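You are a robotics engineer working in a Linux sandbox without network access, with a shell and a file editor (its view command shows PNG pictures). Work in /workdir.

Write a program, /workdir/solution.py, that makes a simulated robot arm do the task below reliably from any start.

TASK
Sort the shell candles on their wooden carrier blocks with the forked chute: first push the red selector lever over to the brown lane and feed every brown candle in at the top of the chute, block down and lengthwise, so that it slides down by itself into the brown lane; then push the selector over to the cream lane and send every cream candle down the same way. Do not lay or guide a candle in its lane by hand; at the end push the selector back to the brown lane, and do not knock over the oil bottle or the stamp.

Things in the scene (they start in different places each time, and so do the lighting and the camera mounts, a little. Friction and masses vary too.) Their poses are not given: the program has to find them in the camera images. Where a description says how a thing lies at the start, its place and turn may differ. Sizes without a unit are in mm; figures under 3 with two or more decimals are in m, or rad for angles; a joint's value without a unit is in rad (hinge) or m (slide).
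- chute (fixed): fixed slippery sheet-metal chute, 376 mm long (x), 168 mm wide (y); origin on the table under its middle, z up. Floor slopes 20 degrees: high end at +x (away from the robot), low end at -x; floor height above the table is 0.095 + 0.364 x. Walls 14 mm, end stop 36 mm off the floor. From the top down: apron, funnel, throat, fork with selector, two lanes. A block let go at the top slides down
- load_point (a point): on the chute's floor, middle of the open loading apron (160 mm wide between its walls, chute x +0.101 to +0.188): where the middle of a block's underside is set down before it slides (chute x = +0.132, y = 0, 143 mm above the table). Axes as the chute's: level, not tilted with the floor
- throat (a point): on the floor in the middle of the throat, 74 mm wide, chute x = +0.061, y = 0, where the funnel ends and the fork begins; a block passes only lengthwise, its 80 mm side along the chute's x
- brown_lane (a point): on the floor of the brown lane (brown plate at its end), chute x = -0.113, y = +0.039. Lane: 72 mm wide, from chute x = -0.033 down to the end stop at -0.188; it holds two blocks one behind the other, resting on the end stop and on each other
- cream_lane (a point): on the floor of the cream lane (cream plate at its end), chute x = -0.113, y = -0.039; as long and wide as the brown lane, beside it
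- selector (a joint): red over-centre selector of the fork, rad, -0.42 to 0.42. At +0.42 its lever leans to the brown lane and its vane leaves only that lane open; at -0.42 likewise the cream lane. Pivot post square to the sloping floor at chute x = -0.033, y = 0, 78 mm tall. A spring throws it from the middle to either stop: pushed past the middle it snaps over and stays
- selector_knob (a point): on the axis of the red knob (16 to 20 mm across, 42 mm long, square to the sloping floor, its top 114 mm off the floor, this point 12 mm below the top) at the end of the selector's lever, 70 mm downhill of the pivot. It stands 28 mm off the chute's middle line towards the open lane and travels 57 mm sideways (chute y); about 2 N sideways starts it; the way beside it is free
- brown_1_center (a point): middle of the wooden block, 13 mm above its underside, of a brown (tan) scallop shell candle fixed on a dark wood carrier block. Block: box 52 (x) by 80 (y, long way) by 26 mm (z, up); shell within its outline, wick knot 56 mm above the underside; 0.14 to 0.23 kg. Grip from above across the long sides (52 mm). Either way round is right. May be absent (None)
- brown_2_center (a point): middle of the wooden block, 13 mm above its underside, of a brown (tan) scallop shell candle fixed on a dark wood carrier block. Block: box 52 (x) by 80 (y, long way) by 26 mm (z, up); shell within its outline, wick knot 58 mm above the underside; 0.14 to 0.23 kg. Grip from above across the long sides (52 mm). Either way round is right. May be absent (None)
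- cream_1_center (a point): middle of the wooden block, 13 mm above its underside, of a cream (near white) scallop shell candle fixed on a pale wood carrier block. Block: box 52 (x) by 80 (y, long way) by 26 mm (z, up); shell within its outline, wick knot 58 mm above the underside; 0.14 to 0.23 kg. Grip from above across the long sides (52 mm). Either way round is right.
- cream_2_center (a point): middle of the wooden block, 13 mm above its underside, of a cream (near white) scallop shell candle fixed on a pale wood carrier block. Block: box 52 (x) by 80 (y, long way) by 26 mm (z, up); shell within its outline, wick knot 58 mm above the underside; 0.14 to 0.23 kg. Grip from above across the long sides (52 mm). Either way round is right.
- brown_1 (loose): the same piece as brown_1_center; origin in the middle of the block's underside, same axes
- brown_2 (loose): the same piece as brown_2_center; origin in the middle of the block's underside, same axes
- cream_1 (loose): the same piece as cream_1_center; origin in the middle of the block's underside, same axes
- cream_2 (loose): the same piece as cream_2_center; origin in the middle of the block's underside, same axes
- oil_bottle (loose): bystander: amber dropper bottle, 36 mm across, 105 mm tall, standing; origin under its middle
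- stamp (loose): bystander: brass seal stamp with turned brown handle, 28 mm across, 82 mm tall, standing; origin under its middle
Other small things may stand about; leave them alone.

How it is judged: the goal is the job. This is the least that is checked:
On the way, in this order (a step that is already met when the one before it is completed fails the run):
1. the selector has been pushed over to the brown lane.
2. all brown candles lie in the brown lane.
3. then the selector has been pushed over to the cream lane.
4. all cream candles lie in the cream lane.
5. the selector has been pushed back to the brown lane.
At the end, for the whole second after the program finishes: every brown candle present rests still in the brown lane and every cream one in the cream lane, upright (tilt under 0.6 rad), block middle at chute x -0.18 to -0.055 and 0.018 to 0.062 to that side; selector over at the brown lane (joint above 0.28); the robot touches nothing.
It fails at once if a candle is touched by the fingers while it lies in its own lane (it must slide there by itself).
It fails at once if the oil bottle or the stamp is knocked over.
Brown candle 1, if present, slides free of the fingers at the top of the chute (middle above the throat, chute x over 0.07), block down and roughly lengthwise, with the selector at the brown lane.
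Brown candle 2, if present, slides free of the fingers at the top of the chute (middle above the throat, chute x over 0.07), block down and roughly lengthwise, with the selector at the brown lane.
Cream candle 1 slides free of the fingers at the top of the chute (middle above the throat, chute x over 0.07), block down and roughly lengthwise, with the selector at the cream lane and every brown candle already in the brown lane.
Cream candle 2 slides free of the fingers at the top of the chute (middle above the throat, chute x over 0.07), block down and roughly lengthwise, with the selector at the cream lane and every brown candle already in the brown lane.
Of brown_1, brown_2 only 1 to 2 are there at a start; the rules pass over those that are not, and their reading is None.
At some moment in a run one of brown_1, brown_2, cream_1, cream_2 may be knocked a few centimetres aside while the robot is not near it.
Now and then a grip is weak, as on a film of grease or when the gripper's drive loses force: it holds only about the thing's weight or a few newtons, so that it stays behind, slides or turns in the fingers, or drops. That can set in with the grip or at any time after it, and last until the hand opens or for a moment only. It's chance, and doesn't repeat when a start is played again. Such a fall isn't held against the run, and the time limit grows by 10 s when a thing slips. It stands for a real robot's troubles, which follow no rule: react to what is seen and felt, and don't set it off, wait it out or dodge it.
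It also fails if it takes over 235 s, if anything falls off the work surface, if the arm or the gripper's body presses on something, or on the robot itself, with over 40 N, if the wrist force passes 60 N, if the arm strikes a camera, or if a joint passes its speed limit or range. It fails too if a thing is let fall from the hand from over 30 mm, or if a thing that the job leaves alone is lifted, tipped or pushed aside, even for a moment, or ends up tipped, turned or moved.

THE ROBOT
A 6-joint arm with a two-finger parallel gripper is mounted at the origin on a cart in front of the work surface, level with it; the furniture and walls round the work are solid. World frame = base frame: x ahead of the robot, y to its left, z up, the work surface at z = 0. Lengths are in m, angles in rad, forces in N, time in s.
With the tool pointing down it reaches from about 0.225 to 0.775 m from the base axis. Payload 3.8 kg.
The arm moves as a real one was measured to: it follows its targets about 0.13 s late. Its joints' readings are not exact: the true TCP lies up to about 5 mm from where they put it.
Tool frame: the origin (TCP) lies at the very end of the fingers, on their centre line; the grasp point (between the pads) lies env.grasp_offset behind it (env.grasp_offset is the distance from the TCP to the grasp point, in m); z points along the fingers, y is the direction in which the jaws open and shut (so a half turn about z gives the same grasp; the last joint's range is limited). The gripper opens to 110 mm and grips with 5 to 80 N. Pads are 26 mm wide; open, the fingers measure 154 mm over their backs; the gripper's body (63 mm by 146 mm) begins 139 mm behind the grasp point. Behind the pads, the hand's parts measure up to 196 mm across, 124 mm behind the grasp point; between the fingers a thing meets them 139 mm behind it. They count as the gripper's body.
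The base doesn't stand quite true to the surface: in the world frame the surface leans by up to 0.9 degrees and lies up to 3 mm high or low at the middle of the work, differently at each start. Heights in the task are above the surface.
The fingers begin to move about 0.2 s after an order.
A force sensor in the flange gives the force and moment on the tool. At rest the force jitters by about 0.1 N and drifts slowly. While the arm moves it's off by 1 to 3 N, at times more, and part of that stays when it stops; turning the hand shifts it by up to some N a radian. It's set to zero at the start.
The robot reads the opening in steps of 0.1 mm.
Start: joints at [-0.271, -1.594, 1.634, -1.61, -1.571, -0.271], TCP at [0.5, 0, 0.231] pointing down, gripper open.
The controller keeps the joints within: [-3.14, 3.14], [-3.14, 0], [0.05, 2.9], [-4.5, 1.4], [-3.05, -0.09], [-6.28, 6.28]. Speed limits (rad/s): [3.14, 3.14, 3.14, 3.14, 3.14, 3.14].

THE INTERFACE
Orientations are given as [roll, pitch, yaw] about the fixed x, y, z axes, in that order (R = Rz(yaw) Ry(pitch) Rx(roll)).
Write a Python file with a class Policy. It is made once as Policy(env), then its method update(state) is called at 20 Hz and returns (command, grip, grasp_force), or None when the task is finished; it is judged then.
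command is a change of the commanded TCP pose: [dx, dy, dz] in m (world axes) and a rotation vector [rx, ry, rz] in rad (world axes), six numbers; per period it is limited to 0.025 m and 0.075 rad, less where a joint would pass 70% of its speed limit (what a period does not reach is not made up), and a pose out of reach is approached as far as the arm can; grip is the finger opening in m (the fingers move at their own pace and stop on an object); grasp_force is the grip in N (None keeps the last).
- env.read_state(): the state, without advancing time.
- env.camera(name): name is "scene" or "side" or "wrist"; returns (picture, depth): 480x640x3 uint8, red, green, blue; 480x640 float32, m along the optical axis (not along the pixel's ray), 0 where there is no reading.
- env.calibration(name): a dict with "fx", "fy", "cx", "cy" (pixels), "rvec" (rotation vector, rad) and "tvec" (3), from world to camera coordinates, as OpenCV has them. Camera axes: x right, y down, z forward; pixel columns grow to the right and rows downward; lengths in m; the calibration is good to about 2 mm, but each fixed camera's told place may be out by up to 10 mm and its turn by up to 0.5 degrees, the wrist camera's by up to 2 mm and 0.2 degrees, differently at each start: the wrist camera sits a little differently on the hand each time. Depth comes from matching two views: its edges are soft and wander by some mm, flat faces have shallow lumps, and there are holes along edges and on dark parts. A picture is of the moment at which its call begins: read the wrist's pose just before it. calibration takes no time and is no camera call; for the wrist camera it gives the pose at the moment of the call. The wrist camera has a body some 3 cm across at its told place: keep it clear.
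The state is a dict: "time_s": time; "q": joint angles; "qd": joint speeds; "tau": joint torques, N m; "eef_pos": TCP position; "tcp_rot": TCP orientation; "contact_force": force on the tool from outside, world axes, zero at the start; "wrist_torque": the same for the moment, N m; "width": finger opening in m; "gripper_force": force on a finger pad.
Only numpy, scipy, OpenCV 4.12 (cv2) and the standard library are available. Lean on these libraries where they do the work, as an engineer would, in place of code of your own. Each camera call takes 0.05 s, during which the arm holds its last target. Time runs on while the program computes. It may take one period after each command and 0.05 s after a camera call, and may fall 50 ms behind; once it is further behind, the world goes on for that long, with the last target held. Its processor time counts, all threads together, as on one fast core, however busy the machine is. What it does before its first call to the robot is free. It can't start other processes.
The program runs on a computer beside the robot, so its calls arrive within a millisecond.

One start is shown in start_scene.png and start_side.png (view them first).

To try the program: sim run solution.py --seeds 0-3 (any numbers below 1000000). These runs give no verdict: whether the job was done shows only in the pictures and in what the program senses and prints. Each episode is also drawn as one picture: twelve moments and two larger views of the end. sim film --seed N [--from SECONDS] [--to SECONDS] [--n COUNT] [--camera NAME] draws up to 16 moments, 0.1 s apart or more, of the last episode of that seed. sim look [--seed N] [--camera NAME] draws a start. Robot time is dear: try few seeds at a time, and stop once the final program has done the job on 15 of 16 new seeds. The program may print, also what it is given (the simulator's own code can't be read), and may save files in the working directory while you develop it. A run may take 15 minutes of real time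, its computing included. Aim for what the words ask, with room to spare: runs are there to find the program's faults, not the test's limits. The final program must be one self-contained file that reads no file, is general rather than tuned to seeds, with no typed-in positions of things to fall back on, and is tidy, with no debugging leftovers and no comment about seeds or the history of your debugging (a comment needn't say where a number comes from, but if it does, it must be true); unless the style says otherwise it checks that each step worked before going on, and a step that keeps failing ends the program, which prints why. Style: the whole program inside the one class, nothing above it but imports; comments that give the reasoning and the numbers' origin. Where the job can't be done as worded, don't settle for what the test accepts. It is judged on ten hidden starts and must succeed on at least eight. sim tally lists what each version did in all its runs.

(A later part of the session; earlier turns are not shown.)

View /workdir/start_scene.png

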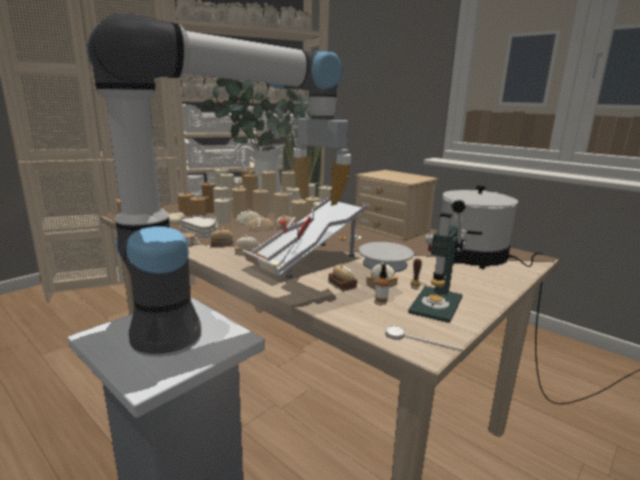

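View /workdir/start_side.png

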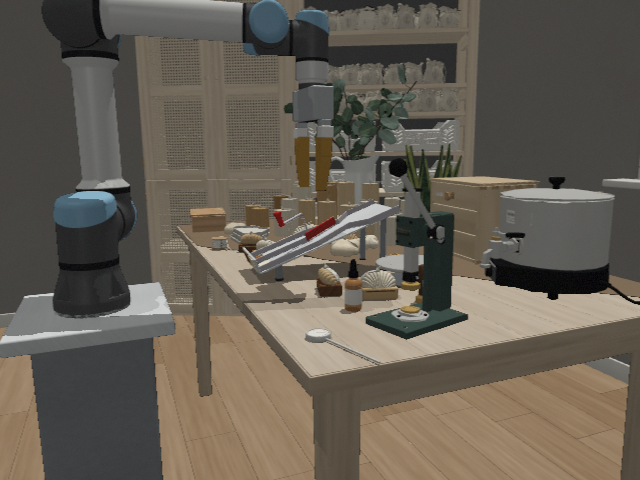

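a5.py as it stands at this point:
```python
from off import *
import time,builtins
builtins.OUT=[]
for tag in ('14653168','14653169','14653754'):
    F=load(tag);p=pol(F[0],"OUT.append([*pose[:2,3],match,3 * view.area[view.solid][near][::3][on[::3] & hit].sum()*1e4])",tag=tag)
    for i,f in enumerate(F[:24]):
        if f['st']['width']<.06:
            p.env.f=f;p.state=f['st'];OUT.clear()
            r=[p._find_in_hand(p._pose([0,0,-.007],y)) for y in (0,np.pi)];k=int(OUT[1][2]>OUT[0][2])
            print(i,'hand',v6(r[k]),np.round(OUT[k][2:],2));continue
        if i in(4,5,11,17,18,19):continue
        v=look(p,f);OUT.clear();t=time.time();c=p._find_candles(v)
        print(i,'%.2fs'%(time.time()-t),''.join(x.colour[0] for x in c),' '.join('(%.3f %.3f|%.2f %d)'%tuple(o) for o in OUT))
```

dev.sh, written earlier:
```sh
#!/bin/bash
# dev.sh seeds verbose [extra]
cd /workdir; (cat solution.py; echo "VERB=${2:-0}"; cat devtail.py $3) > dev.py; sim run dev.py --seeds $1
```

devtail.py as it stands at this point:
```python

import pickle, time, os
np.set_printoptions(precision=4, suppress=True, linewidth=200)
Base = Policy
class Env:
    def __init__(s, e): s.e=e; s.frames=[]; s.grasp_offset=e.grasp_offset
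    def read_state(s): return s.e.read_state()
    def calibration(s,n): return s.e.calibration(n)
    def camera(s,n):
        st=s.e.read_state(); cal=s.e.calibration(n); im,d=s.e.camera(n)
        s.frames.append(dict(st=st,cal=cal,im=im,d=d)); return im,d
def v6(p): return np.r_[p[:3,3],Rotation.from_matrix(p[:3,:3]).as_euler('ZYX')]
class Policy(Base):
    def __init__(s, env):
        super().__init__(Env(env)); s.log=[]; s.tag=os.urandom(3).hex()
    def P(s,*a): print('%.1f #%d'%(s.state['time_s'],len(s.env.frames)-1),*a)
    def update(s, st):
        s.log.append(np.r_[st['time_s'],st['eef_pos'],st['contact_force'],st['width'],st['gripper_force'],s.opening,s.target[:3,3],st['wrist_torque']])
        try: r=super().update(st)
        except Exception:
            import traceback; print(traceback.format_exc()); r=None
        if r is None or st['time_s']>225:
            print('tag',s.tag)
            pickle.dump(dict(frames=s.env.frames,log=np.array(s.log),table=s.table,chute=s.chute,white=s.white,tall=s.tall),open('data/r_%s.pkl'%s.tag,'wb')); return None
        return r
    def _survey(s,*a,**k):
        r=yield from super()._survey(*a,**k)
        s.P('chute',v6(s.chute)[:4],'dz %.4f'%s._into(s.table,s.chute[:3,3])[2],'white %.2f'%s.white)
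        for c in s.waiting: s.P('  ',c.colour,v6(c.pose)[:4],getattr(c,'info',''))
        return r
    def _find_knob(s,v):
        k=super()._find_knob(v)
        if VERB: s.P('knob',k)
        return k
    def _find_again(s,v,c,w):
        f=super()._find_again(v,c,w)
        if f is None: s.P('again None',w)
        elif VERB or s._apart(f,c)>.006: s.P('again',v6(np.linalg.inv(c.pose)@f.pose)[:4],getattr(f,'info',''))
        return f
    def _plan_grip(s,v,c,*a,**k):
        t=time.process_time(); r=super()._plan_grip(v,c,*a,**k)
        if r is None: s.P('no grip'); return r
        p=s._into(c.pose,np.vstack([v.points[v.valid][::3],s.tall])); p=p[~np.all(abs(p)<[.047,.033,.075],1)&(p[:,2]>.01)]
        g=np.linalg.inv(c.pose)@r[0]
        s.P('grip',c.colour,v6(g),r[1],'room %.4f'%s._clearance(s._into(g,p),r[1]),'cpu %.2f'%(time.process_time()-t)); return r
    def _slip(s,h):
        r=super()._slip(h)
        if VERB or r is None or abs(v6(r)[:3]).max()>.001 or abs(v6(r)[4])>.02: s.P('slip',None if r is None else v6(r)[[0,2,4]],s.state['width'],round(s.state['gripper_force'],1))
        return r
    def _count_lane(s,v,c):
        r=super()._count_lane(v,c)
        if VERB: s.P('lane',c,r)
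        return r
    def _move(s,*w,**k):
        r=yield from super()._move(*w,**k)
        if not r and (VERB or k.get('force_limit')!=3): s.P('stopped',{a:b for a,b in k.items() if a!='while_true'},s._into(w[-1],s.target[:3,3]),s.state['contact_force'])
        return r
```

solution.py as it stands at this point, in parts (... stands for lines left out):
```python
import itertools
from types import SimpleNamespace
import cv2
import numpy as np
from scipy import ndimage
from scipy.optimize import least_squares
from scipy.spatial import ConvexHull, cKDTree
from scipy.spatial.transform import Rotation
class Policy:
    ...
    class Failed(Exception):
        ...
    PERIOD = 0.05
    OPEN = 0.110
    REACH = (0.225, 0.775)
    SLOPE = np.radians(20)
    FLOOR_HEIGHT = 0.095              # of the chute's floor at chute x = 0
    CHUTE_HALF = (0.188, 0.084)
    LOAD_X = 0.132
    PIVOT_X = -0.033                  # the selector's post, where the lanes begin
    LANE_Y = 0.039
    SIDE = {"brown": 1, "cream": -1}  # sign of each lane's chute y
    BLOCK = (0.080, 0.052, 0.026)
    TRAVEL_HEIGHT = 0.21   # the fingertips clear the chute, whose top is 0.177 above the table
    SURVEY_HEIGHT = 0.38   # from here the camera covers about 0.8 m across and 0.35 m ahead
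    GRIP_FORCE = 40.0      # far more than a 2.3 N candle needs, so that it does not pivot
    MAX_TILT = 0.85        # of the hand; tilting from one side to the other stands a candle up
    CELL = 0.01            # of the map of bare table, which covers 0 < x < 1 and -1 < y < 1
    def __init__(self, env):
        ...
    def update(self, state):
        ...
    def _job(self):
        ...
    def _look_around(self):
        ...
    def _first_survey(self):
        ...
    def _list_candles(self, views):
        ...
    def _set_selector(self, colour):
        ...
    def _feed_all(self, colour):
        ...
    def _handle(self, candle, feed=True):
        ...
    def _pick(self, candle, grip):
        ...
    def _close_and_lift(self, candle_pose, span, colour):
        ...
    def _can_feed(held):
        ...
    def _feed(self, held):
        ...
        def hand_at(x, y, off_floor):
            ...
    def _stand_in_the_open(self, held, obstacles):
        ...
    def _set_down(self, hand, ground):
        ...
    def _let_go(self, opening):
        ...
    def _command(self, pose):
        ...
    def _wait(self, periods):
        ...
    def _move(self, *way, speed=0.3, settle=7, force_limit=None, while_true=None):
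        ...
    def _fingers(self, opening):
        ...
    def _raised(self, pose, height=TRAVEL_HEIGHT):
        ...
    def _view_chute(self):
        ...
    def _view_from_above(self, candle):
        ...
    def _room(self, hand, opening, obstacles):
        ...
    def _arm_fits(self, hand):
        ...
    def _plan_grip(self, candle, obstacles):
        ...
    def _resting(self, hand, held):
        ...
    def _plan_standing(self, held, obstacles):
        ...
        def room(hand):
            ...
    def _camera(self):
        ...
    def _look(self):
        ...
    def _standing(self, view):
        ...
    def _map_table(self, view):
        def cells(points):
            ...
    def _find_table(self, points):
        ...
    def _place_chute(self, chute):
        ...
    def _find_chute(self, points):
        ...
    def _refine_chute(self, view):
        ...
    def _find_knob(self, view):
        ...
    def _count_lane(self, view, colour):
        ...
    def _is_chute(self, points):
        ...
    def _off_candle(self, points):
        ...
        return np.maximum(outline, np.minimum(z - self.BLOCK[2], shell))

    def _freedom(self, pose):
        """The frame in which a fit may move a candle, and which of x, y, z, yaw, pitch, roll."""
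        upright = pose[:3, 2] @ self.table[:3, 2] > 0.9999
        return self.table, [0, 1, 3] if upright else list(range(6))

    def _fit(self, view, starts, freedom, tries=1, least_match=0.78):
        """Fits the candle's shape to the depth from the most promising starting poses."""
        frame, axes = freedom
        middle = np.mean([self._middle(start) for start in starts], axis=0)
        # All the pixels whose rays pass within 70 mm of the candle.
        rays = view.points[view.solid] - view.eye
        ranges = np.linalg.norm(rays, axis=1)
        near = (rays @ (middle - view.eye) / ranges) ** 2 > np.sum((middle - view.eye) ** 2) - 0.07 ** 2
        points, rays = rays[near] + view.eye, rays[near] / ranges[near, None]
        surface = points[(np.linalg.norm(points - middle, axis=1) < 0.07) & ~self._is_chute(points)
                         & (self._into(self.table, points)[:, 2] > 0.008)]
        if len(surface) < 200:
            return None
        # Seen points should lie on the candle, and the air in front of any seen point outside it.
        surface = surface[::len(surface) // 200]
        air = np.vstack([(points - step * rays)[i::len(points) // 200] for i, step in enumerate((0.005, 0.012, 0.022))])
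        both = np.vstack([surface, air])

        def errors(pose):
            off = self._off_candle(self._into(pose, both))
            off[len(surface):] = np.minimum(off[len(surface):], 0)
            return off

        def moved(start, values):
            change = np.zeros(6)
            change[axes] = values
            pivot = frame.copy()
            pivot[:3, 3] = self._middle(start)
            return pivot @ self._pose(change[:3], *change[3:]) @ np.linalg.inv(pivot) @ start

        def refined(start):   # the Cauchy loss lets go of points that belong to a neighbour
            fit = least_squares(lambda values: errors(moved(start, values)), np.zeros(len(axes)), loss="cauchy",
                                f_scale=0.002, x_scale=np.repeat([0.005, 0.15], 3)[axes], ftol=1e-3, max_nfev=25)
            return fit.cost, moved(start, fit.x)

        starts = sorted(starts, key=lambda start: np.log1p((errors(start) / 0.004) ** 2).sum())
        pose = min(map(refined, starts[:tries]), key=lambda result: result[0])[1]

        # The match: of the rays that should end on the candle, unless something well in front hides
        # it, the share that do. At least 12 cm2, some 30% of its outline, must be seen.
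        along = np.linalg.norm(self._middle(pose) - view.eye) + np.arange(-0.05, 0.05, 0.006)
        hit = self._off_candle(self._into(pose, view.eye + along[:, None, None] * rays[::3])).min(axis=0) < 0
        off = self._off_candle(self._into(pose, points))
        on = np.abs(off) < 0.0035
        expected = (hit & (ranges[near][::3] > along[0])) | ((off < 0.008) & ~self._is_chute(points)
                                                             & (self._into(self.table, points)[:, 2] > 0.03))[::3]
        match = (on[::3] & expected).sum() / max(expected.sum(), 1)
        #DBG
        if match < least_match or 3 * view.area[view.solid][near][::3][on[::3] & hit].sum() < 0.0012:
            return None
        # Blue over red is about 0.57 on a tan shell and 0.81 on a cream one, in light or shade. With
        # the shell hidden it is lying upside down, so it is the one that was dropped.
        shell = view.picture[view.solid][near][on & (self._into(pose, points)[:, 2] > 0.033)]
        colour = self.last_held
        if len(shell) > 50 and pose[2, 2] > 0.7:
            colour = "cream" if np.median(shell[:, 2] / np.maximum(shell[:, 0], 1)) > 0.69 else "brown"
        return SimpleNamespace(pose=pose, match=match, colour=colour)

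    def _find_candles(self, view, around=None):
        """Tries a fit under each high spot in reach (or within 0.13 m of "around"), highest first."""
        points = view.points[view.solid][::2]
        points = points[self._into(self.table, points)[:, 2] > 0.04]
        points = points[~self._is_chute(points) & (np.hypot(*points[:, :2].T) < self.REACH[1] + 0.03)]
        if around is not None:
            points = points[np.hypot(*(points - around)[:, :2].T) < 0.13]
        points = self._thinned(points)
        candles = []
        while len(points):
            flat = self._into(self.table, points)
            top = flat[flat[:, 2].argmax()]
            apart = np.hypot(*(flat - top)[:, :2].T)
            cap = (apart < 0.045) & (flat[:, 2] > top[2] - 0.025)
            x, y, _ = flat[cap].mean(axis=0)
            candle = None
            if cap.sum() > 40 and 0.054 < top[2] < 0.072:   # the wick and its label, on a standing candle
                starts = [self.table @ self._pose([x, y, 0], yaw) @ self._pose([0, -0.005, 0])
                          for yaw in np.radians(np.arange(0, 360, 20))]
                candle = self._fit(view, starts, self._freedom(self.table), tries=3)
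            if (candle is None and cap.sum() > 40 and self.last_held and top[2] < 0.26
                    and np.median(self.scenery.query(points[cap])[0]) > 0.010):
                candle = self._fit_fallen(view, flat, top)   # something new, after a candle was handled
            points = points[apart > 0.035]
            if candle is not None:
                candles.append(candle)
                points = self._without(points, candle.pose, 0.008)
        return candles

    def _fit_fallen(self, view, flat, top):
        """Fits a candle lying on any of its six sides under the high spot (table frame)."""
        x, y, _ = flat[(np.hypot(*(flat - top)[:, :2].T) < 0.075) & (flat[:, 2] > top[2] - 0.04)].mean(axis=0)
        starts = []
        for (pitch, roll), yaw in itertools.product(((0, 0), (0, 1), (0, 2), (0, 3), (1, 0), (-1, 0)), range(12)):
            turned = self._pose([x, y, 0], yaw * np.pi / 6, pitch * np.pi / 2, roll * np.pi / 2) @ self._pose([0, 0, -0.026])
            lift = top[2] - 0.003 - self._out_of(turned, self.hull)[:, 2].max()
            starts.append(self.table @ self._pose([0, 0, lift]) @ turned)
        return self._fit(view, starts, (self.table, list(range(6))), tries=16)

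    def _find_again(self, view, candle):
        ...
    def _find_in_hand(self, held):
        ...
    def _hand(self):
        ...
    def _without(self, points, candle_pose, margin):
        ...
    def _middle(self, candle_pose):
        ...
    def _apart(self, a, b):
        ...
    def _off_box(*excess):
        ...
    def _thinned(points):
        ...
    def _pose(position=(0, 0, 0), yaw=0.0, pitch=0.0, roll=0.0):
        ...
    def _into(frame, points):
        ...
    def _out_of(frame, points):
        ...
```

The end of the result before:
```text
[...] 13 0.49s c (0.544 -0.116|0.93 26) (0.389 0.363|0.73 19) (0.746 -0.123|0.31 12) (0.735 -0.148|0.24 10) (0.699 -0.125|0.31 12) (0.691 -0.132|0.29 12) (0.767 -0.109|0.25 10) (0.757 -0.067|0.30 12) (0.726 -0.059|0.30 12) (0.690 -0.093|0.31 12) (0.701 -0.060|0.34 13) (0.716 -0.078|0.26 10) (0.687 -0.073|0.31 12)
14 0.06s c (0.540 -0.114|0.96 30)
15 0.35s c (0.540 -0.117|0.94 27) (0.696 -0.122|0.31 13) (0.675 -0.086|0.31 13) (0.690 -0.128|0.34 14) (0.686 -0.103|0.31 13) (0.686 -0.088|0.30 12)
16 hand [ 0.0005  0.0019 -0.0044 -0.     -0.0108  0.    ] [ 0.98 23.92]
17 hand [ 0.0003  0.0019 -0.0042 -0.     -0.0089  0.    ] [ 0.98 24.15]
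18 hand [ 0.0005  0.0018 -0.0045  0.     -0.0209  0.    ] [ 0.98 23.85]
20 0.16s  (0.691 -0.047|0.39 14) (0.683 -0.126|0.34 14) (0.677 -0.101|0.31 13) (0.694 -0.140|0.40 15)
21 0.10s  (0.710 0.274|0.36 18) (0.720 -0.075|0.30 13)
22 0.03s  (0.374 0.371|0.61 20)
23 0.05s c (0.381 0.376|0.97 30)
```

```bash
cd /workdir; cat > ed.py <<'E'
s=open('solution.py').read()
def rep(a,b):
    global s
    assert s.count(a)==1,(s.count(a),a)
    s=s.replace(a,b);open('solution.py','w').write(s)
E
python3 - <<'E'
from ed import rep
rep("""            if cap.sum() > 40 and 0.054 < top[2] < 0.072:   # the wick and its label, on a standing candle
                starts = [self.table @ self._pose([x, y, 0], yaw) @ self._pose([0, -0.005, 0])
                          for yaw in np.radians(np.arange(0, 360, 20))]
                candle = self._fit(view, starts, self._freedom(self.table), tries=3)
""","""            if cap.sum() > 40 and 0.054 < top[2] < 0.072 and z < top[2] - 0.007:   # a dome of a candle's height
                candle = self._fit_upright(view, x, y)
""")
rep("x, y, _ = flat[cap].mean(axis=0)","x, y, z = flat[cap].mean(axis=0)")
rep("""    def _fit_fallen(""",'''    def _fit_upright(self, view, x, y):
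        """Fits a candle standing near x, y (table frame). The shell is lopsided: try both ways round."""
        freedom = self._freedom(self.table)
        starts = [self.table @ self._pose([x, y, 0], yaw) for yaw in np.radians(np.arange(0, 360, 20))]
        rough = self._fit(view, starts, freedom, tries=3, least_match=0.3)
        return rough and self._fit(view, [rough.pose, rough.pose @ self._pose(yaw=np.pi)], freedom, tries=2)

    def _fit_fallen(''')
E
OMP_NUM_THREADS=1 python3 a5.py | grep -v hand
```

```text
0 0.17s bb (0.568 -0.169|0.96 29) (0.568 -0.169|0.95 29) (0.492 -0.059|0.96 30) (0.492 -0.059|0.95 29)
1 0.28s bcbc (0.571 -0.172|0.83 29) (0.571 -0.172|0.85 29) (0.448 0.327|0.97 32) (0.448 0.327|0.96 31) (0.498 -0.059|0.98 31) (0.498 -0.060|0.98 31) (0.477 0.464|0.94 45) (0.477 0.464|0.95 45)
2 0.21s cc (0.481 0.466|0.95 32) (0.481 0.466|0.95 32) (0.452 0.332|0.95 29) (0.452 0.332|0.94 29) (0.480 -0.056|0.71 28) (0.480 -0.056|0.72 28)
3 0.08s b (0.572 -0.172|0.97 35) (0.572 -0.172|0.97 36)
6 0.16s bb (0.570 -0.167|0.94 28) (0.570 -0.167|0.93 28) (0.493 -0.060|0.95 29) (0.493 -0.059|0.95 29)
7 0.24s bb (0.491 -0.059|0.52 20) (0.491 -0.061|0.97 33) (0.565 -0.172|0.92 27) (0.565 -0.172|0.92 27)
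12 0.09s b (0.495 -0.058|0.96 28) (0.495 -0.058|0.96 28)
13 0.10s b (0.496 -0.059|0.93 27) (0.496 -0.059|0.93 27)
20 0.17s cc (0.481 0.467|0.97 37) (0.481 0.467|0.97 37) (0.412 0.390|0.98 29) (0.412 0.390|0.98 30)
21 0.17s cc (0.485 0.468|0.98 30) (0.486 0.468|0.97 30) (0.413 0.390|0.98 29) (0.413 0.391|0.99 29)
22 0.25s cc (0.411 0.387|0.95 28) (0.411 0.387|0.95 28) (0.481 0.466|0.95 29) (0.481 0.466|0.96 29)
0 0.15s cc (0.531 -0.218|0.99 29) (0.531 -0.218|0.98 29) (0.449 -0.122|0.97 31) (0.449 -0.122|0.96 30)
1 0.21s ccb (0.455 -0.122|0.95 37) (0.455 -0.122|0.94 37) (0.535 -0.218|0.98 37) (0.535 -0.218|0.97 36) (0.588 0.388|0.94 39) (0.588 0.388|0.95 39)
2 0.15s bb (0.376 0.348|0.88 29) (0.376 0.348|0.87 29) (0.591 0.391|0.91 29) (0.591 0.391|0.91 29)
3 0.19s cb (0.534 -0.220|0.95 37) (0.534 -0.220|0.95 37) (0.587 0.387|0.91 36) (0.587 0.387|0.92 36) (0.394 0.338|0.77 10)
6 0.17s bb (0.590 0.385|0.93 28) (0.590 0.385|0.93 29) (0.378 0.347|0.87 26) (0.378 0.347|0.87 26)
7 0.22s b (0.589 0.385|0.93 26) (0.589 0.385|0.93 26) (0.727 0.276|0.36 15) (0.726 0.277|0.37 15)
12 0.07s b (0.380 0.348|0.88 26) (0.380 0.349|0.88 26)
13 0.12s b (0.378 0.349|0.89 24) (0.378 0.349|0.89 25)
20 0.17s cc (0.513 -0.157|0.97 28) (0.513 -0.157|0.97 28) (0.447 -0.121|0.97 30) (0.447 -0.120|0.97 30)
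21 0.17s cc (0.513 -0.157|0.98 30) (0.514 -0.158|0.98 30) (0.449 -0.121|0.97 30) (0.449 -0.121|0.97 29)
22 0.26s cc (0.612 -0.343|0.53 7) (0.511 -0.159|0.96 27) (0.511 -0.159|0.97 27) (0.447 -0.119|0.98 32) (0.446 -0.119|0.97 32)
23 0.16s cc (0.513 -0.158|0.98 29) (0.514 -0.158|0.98 29) (0.449 -0.121|0.97 29) (0.449 -0.121|0.97 29)
0 0.17s c (0.539 -0.113|0.98 29) (0.539 -0.113|0.98 29) (0.686 -0.044|0.38 13) (0.680 -0.062|0.34 15)
1 0.15s cb (0.544 -0.115|0.96 32) (0.544 -0.115|0.97 32) (0.556 0.359|0.83 32) (0.556 0.359|0.82 32)
2 0.16s cb (0.378 0.372|0.98 33) (0.378 0.372|0.97 33) (0.557 0.354|0.86 27) (0.558 0.354|0.86 27)
3 0.16s c (0.544 -0.117|0.95 29) (0.545 -0.117|0.93 28) (0.366 0.355|0.76 24) (0.364 0.361|0.71 19)
6 0.16s cb (0.379 0.372|0.98 35) (0.379 0.372|0.98 35) (0.557 0.354|0.95 29) (0.558 0.354|0.94 29)
7 0.28s b (0.557 0.353|0.94 26) (0.557 0.353|0.94 26) (0.713 0.279|0.36 16) (0.712 0.277|0.38 17) (0.379 0.371|0.97 10)
12 0.14s c (0.544 -0.116|0.92 26) (0.543 -0.116|0.91 25) (0.384 0.360|0.74 22) (0.385 0.360|0.74 21)
13 0.13s c (0.544 -0.116|0.93 26) (0.544 -0.116|0.93 26) (0.386 0.360|0.76 22) (0.387 0.361|0.74 21)
14 0.10s c (0.540 -0.114|0.96 30) (0.540 -0.113|0.96 30)
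15 0.10s c (0.540 -0.117|0.94 27) (0.540 -0.117|0.94 27)
20 0.09s  (0.687 -0.042|0.38 13) (0.684 -0.064|0.34 15)
21 0.07s  (0.710 0.275|0.35 17) (0.709 0.274|0.37 18)
22 0.09s c (0.378 0.373|0.98 33) (0.378 0.373|0.97 33)
23 0.08s c (0.381 0.376|0.97 30) (0.381 0.376|0.96 30)
```

```bash
cd /workdir; sed -i 's/least_match=0.78/least_match=0.75/' solution.py; python3 - <<'E'
s=open('devtail.py').read()
s=s[:s.index("    def _survey")].replace(",white=s.white,tall=s.tall",",scenery=s.scenery,bare=s.bare")
s+='''    def _list_candles(s,v):
        super()._list_candles(v)
        s.P('chute',v6(s.chute)[:4],' '.join('%s%s m%.2f'%(c.colour[0],v6(c.pose).round(2),c.match) for c in s.waiting))
    def _find_again(s,v,c):
        f=super()._find_again(v,c)
        if f is None: s.P('again None')
        elif VERB or s._apart(f,c)>.008: s.P('again',v6(f.pose),'moved %.3f m%.2f'%(s._apart(f,c),f.match))
        if f is not None:
            q=s._into(f.pose,v.points[v.solid]);k=np.all(abs(q-[0,0,.047])<[.04,.026,.014],1);px=v.picture[v.solid][k];f.tint=np.median(px[:,2]/px[:,0]) if k.any() else 0
        return f
    def _plan_grip(s,c,o):
        t=time.process_time(); r=super()._plan_grip(c,o)
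        if r is None: s.P('no grip'); return r
        s.P('grip',c.colour,'tint %.2f m%.2f'%(c.tint,c.match),v6(r.pose).round(3),'%.3f'%r.opening,'room %.4f'%s._room(c.pose@r.pose,r.opening,o),'cpu %.2f'%(time.process_time()-t)); return r
    def _plan_standing(s,h,o):
        r=super()._plan_standing(h,o); s.P('stand',len(r[0]),v6(r[1]).round(3)); return r
    def _find_in_hand(s,h):
        r=super()._find_in_hand(h); d=None if r is None else v6(np.linalg.inv(h)@r)
        if VERB or r is None or abs(d[[0,2]]).max()>.003 or abs(d[4])>.09 or s.state['gripper_force']<35: s.P('slip',d,s.state['width'],round(s.state['gripper_force'],1))
        return r
    def _move(s,*w,**k):
        r=yield from super()._move(*w,**k)
        if not r and (VERB or k.get('force_limit')!=3.5): s.P('stopped',{a:b for a,b in k.items() if a!='while_true'},s._into(w[-1],s.target[:3,3]),s.state['contact_force'])
        if r and k.get('force_limit')==3.5: s.P('no landing felt')
        return r
'''
open('devtail.py','w').write(s)
E
./dev.sh 2-3 0
```

```text
seed 2: ran (102.04 s, 2.49 s of it while the program computed)
  peaks (forces smoothed over 0.04 s; joint_speed as a share of its limit): {'wrist_N': 5.4, 'joint_speed': 0.47}
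  printed:
    8.0 #4 chute [ 0.5748  0.1251  0.0035 -0.0836] c[ 0.52 -0.01  0.   -2.88  0.01 -0.01] m0.99 c[ 0.51  0.35  0.01 -1.42  0.01  0.01] m0.99 b[ 0.57 -0.16  0.   -1.7   0.01  0.01] m0.96 b[ 0.6   0.35  0.01 -1.24  0.01  0.01] m0.87
    17.6 #7 grip brown tint 0.55 m0.96 [0.    0.    0.007 3.142 0.    0.   ] 0.076 room 0.0218 cpu 0.05
    32.7 #12 grip brown tint 0.58 m0.83 [ 0.    -0.001  0.007  0.     0.    -0.1  ] 0.076 room 0.0092 cpu 0.08
    38.5 #14 slip [ 0.004  -0.0005 -0.0028 -0.     -0.0732 -0.    ] 0.0504 39.6
    53.4 #19 again [ 0.4941  0.0216  0.0025 -2.8967  0.0116 -0.0094] moved 0.043 m0.99
    54.2 #20 grip cream tint 0.81 m0.99 [-0.    -0.001  0.011  1.571  0.524  0.   ] 0.104 room 0.0060 cpu 0.39
    61.0 #22 stand 1 [ 0.48  -0.1    0.013 -1.323  0.459  0.   ]
    67.5 #24 grip cream tint 0.81 m0.98 [0.    0.    0.007 3.142 0.    0.   ] 0.076 room 0.0293 cpu 0.06
    81.0 #29 grip cream tint 0.81 m0.99 [0.    0.    0.007 0.    0.    0.   ] 0.076 room 0.0491 cpu 0.06
    Done. In their lanes: {'brown': 2, 'cream': 2}
    tag 593b0a
seed 3: ran (89.48 s, 2.12 s of it while the program computed)
  peaks (forces smoothed over 0.04 s; joint_speed as a share of its limit): {'wrist_N': 4.53, 'joint_speed': 0.41}
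  printed:
    8.2 #4 chute [0.5773 0.0955 0.003  0.0387] c[ 0.45 -0.12 -0.    2.16  0.01 -0.02] m0.99 c[ 0.53 -0.22 -0.   -1.95  0.01  0.02] m0.98 b[ 0.59  0.39  0.01  1.16 -0.01 -0.02] m0.92 b[ 0.38  0.35  0.    2.44  0.01 -0.02] m0.88
    17.7 #7 grip brown tint 0.56 m0.97 [0.    0.    0.007 0.    0.    0.   ] 0.076 room 0.0617 cpu 0.10
    23.4 #9 slip [ 0.0027  0.0009 -0.0016  0.     -0.0295  0.    ] 0.049875 22.5
    25.8 #10 slip [-0.0001  0.0002  0.0001  0.     -0.0206 -0.    ] 0.049875 22.5
    32.6 #12 grip brown tint 0.60 m0.89 [0.    0.    0.007 3.142 0.    0.   ] 0.076 room 0.0867 cpu 0.08
    53.4 #19 grip cream tint 0.82 m0.97 [0.    0.    0.007 3.142 0.    0.   ] 0.076 room 0.0157 cpu 0.08
    67.7 #24 again [ 0.5131 -0.1581 -0.0001 -2.018   0.0149  0.0152] moved 0.065 m0.97
    68.7 #25 grip cream tint 0.82 m0.98 [-0.009  0.     0.008  3.142  0.262  0.   ] 0.076 room 0.0119 cpu 0.11
    Done. In their lanes: {'brown': 2, 'cream': 2}
    tag b248b6
seed 2 drawn, picture: /workdir/pics/film_11_2.png
seed 3 drawn, picture: /workdir/pics/film_11_3.png
2 run
```

View /workdir/pics/film_11_2.png

```bash
cd /workdir; ./dev.sh 5-10 0 | grep -v drawn
```

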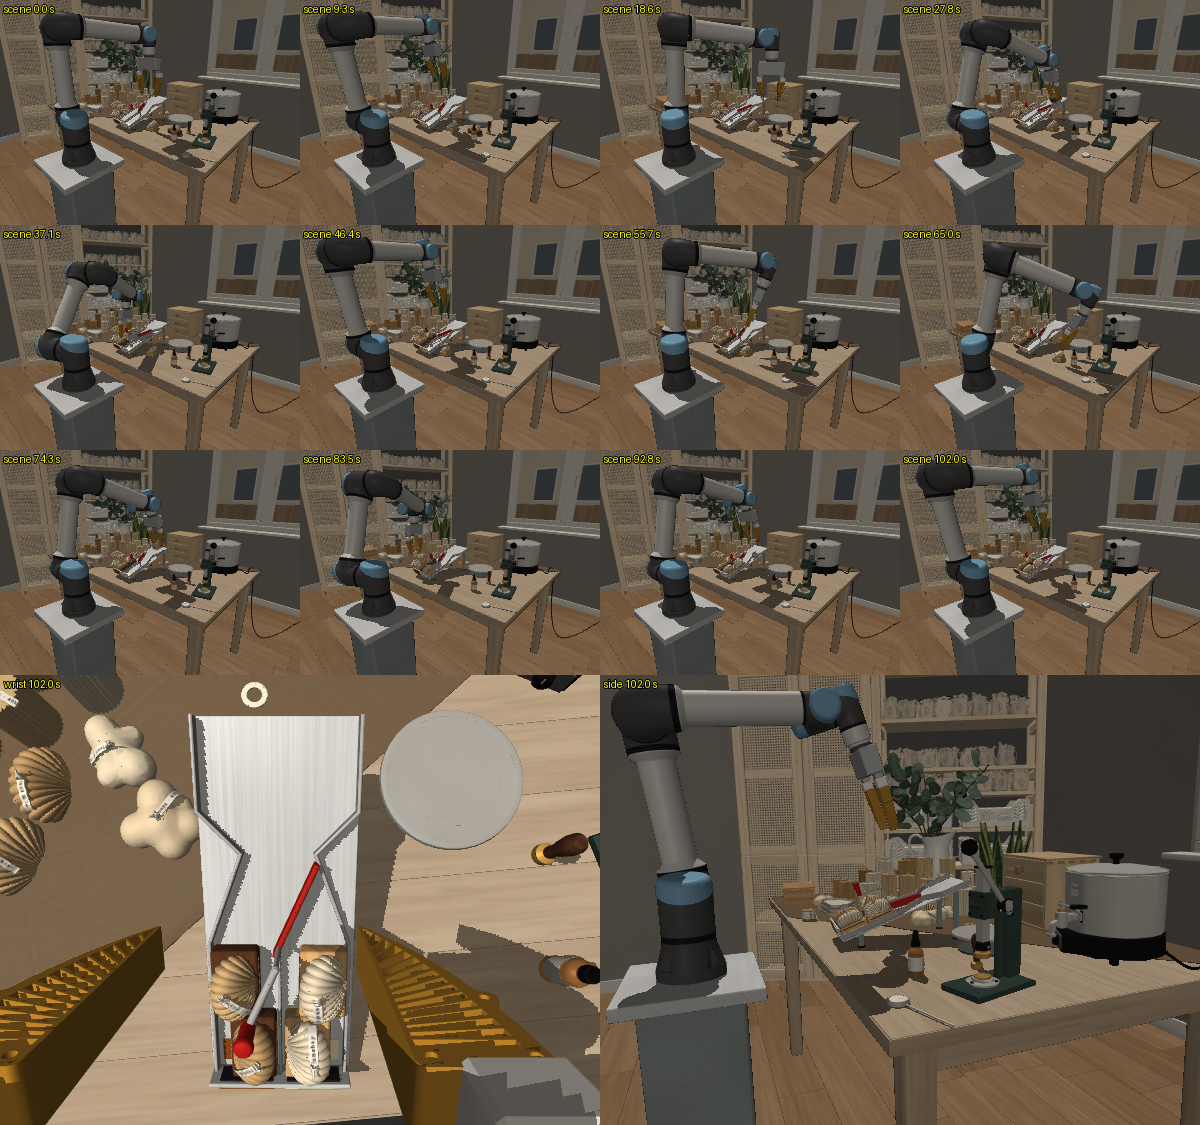

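```text
seed 5: ran (80.71 s, 1.96 s of it while the program computed)
  peaks (forces smoothed over 0.04 s; joint_speed as a share of its limit): {'wrist_N': 3.94, 'joint_speed': 0.48}
  printed:
    8.1 #4 chute [ 0.5636  0.1037  0.0042 -0.0356] c[ 0.4   0.32  0.01  2.33 -0.01 -0.01] m0.97 c[ 0.59 -0.17  0.   -0.29 -0.    0.02] m0.97 b[ 0.55  0.38  0.01 -0.76  0.01  0.01] m0.94
    17.3 #7 grip brown tint 0.53 m0.93 [0.    0.    0.007 0.    0.    0.   ] 0.076 room 0.0396 cpu 0.09
    37.6 #16 chute [ 0.5636  0.1037  0.0042 -0.0356] c[ 0.59 -0.17  0.   -0.27 -0.    0.02] m0.98 c[ 0.4   0.32  0.01  2.35 -0.01 -0.01] m0.97
    46.4 #19 grip cream tint 0.83 m0.99 [0.    0.    0.007 0.    0.    0.   ] 0.076 room 0.0193 cpu 0.08
    51.7 #21 slip [ 0.0019  0.0013 -0.0034 -0.     -0.0268 -0.    ] 0.049035 40.0
    60.2 #24 grip cream tint 0.85 m0.99 [0.    0.    0.007 3.142 0.    0.   ] 0.076 room 0.0707 cpu 0.06
    Done. In their lanes: {'brown': 1, 'cream': 2}
    tag d9a11c
seed 6: ran (117.69 s, 3.39 s of it while the program computed)
  peaks (forces smoothed over 0.04 s; joint_speed as a share of its limit): {'wrist_N': 5.02, 'joint_speed': 0.45}
  printed:
    8.1 #4 chute [ 0.5582  0.1114  0.0073 -0.0171] c[ 0.37 -0.22  0.01 -2.92 -0.   -0.01] m0.99 c[ 0.5   0.32  0.01 -0.32  0.01  0.  ] m0.93 b[ 0.51  0.2   0.01  1.44 -0.    0.01] m0.80
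    16.8 #7 again None
    25.8 #12 chute [ 0.5582  0.1114  0.0073 -0.0171] c[ 0.37 -0.22  0.01 -2.92 -0.   -0.01] m0.99 c[ 0.5   0.32  0.01 -0.17  0.01  0.  ] m0.96 b[ 0.52  0.25  0.01  1.52 -0.    0.01] m0.95
    27.9 #13 grip brown tint 0.60 m0.80 [-0.01   0.     0.007  0.     0.     0.   ] 0.066 room 0.0056 cpu 0.14
    34.1 #15 slip [ 0.0023  0.0004 -0.0037  0.      0.2952 -0.    ] 0.04977 40.0
    The candle slipped on lifting: letting go to grip it again.
    39.5 #16 again [ 0.5191  0.2615  0.0088  1.4694 -0.0044  0.006 ] moved 0.011 m0.77
    39.5 #16 grip brown tint 0.60 m0.77 [ 0.     0.     0.017  0.     0.    -0.1  ] 0.076 room 0.0070 cpu 0.16
    46.2 #18 grip brown tint 0.60 m0.79 [ 0.     0.     0.017  0.     0.    -0.1  ] 0.076 room 0.0072 cpu 0.17
    53.0 #20 grip brown tint 0.60 m0.79 [-0.01   0.     0.007  0.     0.     0.   ] 0.066 room 0.0061 cpu 0.13
    59.0 #22 slip [-0.001   0.0007 -0.0037 -0.      0.238  -0.    ] 0.04977 39.9
    61.7 #23 slip [-0.0026  0.0002 -0.0019 -0.     -0.2392  0.    ] 0.04872 40.0
    74.7 #29 chute [ 0.5582  0.1114  0.0073 -0.0171] c[ 0.37 -0.22  0.01 -2.88 -0.   -0.01] m0.99 c[ 0.5   0.33  0.01 -0.12  0.01  0.  ] m0.95
    84.0 #32 grip cream tint 0.86 m0.98 [-0.009  0.     0.008  3.142  0.262  0.   ] 0.076 room 0.0111 cpu 0.06
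    98.1 #37 grip cream tint 0.86 m0.99 [-0.009  0.     0.008  0.    -0.262  0.   ] 0.076 room 0.0101 cpu 0.08
    Done. In their lanes: {'brown': 1, 'cream': 2}
    tag b58c94
seed 7: ran (89.67 s, 1.67 s of it while the program computed)
  peaks (forces smoothed over 0.04 s; joint_speed as a share of its limit): {'wrist_N': 6.2, 'joint_speed': 0.47}
  printed:
    8.0 #4 chute [ 0.5593  0.1148  0.0066 -0.0468] c[ 0.46 -0.17  0.    1.66 -0.01 -0.01] m0.99 c[ 0.6  -0.19  0.    1.13 -0.02 -0.  ] m0.99 b[ 0.58  0.38  0.01 -1.05  0.01  0.02] m0.93 b[ 0.46  0.37  0.01  1.69 -0.01 -0.01] m0.88
    17.2 #7 grip brown tint 0.55 m0.96 [0.    0.    0.007 0.    0.    0.   ] 0.076 room 0.0415 cpu 0.08
    22.7 #9 slip [ 0.0027  0.0017 -0.0054 -0.     -0.0339  0.    ] 0.048510000000000005 40.0
    31.7 #12 grip brown tint 0.59 m0.85 [0.    0.    0.007 3.142 0.    0.   ] 0.076 room 0.0687 cpu 0.06
    38.0 #14 slip [-0.0025 -0.0008 -0.0046  0.      0.0521 -0.    ] 0.04872 40.0
    53.8 #19 grip cream tint 0.82 m0.98 [0.    0.    0.007 3.142 0.    0.   ] 0.076 room 0.0845 cpu 0.06
    68.8 #24 grip cream tint 0.82 m0.99 [0.009 0.    0.008 0.    0.262 0.   ] 0.076 room 0.0038 cpu 0.18
    Done. In their lanes: {'brown': 2, 'cream': 2}
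    tag 7ace07
seed 8: ran (81.33 s, 2.18 s of it while the program computed)
  peaks (forces smoothed over 0.04 s; joint_speed as a share of its limit): {'wrist_N': 5.11, 'joint_speed': 0.43}
  printed:
    8.1 #4 chute [0.5477 0.1147 0.0017 0.0799] c[ 0.58  0.37  0.    1.99 -0.   -0.  ] m0.99 c[ 0.52 -0.14  0.    2.5   0.   -0.  ] m0.99 b[ 0.53 -0.24  0.    3.14  0.   -0.  ] m0.96
    17.6 #7 grip brown tint 0.54 m0.97 [ 0.01  -0.     0.007  3.142  0.     0.   ] 0.076 room 0.0099 cpu 0.05
    22.6 #9 slip [-0.0009 -0.0006 -0.0005  0.      0.0459  0.    ] 0.04956 32.9
    24.9 #10 slip [-0.0006  0.0001 -0.0002 -0.      0.0251  0.    ] 0.04956 32.9
    37.9 #16 chute [0.5477 0.1147 0.0017 0.0799] c[ 0.59  0.44  0.    1.96 -0.   -0.  ] m0.98 c[ 0.52 -0.14  0.    2.46 -0.   -0.  ] m0.98
    47.0 #19 grip cream tint 0.80 m0.98 [-0.009  0.     0.008  3.142  0.262  0.   ] 0.076 room 0.0078 cpu 0.10
    52.9 #21 slip [-0.0023  0.0004 -0.0011  0.      0.1537 -0.    ] 0.04914 40.0
    61.5 #24 grip cream tint 0.79 m0.98 [-0.009  0.     0.008  3.142  0.262  0.   ] 0.076 room 0.0078 cpu 0.11
    Done. In their lanes: {'brown': 1, 'cream': 2}
    tag 4404c7
seed 9: ran (97.03 s, 1.98 s of it while the program computed)
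  peaks (forces smoothed over 0.04 s; joint_speed as a share of its limit): {'wrist_N': 7.68, 'joint_speed': 0.48}
  printed:
    8.1 #4 chute [0.5653 0.0779 0.0028 0.0811] c[ 0.39 -0.18  0.   -2.23 -0.    0.  ] m0.97 c[0.57 0.39 0.   1.25 0.   0.  ] m0.97 b[ 0.43  0.27  0.   -2.84 -0.    0.  ] m0.95 b[ 0.51 -0.13  0.   -0.48  0.   -0.  ] m0.91
    17.2 #7 grip brown tint 0.57 m0.97 [0.    0.    0.007 3.142 0.    0.   ] 0.076 room 0.0496 cpu 0.08
    30.6 #12 grip brown tint 0.60 m0.92 [0.    0.    0.007 0.    0.    0.   ] 0.076 room 0.0384 cpu 0.09
    36.0 #14 slip [ 0.0026 -0.0012 -0.0217  0.     -0.0687  0.    ] 0.043155 4.8
    The candle slipped on lifting: letting go to grip it again.
    39.8 #15 grip brown tint 0.60 m0.95 [0.    0.    0.007 0.    0.    0.   ] 0.076 room 0.0372 cpu 0.07
    60.4 #22 grip cream tint 0.82 m0.98 [-0.009  0.     0.008  3.142  0.262  0.   ] 0.076 room 0.0099 cpu 0.09
    75.0 #27 again [0.513  0.4305 0.0017 1.2849 0.0042 0.0016] moved 0.067 m0.97
    76.0 #28 grip cream tint 0.82 m0.98 [-0.009  0.     0.008  0.    -0.262  0.   ] 0.076 room 0.0105 cpu 0.08
    Done. In their lanes: {'brown': 2, 'cream': 2}
    tag 833e0e
seed 10: ran (109.54 s, 2.34 s of it while the program computed)
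  peaks (forces smoothed over 0.04 s; joint_speed as a share of its limit): {'wrist_N': 7.47, 'joint_speed': 0.49}
  printed:
    8.2 #4 chute [ 0.5662  0.0774  0.0047 -0.0716] c[ 0.52 -0.24  0.   -1.31  0.01 -0.  ] m0.99 c[ 0.43 -0.17  0.   -2.23  0.   -0.01] m0.98 b[ 0.55  0.46  0.01 -0.01  0.    0.01] m0.91 b[ 0.5   0.26  0.01 -2.81 -0.   -0.01] m0.87
    17.8 #7 again [0.596  0.4502 0.0083 0.0052 0.0044 0.0082] moved 0.048 m0.87
    18.7 #8 grip brown tint 0.53 m0.91 [0.    0.    0.007 0.    0.    0.   ] 0.076 room 0.0251 cpu 0.04
    32.3 #13 again [ 0.5087  0.2605  0.0071 -2.9708 -0.003  -0.0088] moved 0.009 m0.82
    32.3 #13 grip brown tint 0.56 m0.82 [0.    0.    0.007 3.142 0.    0.   ] 0.076 room 0.0150 cpu 0.08
    37.2 #15 grip brown tint 0.56 m0.81 [0.    0.    0.007 3.142 0.    0.   ] 0.076 room 0.0147 cpu 0.07
    42.3 #17 slip [-0.0018 -0.0018 -0.0037 -0.      0.0623  0.    ] 0.049875 39.9
    57.4 #22 grip cream tint 0.77 m0.97 [0.    0.    0.007 3.142 0.    0.   ] 0.066 room 0.0109 cpu 0.07
    73.2 #27 grip cream tint 0.77 m0.98 [-0.009  0.     0.008  3.142  0.262  0.   ] 0.076 room 0.0098 cpu 0.09
    81.1 #30 slip [-0.0032  0.0003 -0.0043 -0.      0.171   0.    ] 0.04872 40.0
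    The candle turned in the fingers: standing it on the table again.
    81.1 #30 stand 3 [ 0.54  -0.1    0.017 -0.072  0.451  0.   ]
    89.5 #32 grip cream tint 0.77 m0.98 [0.    0.    0.007 3.142 0.    0.   ] 0.076 room 0.0127 cpu 0.07
    Done. In their lanes: {'brown': 2, 'cream': 2}
    tag 79f32b
6 run
```

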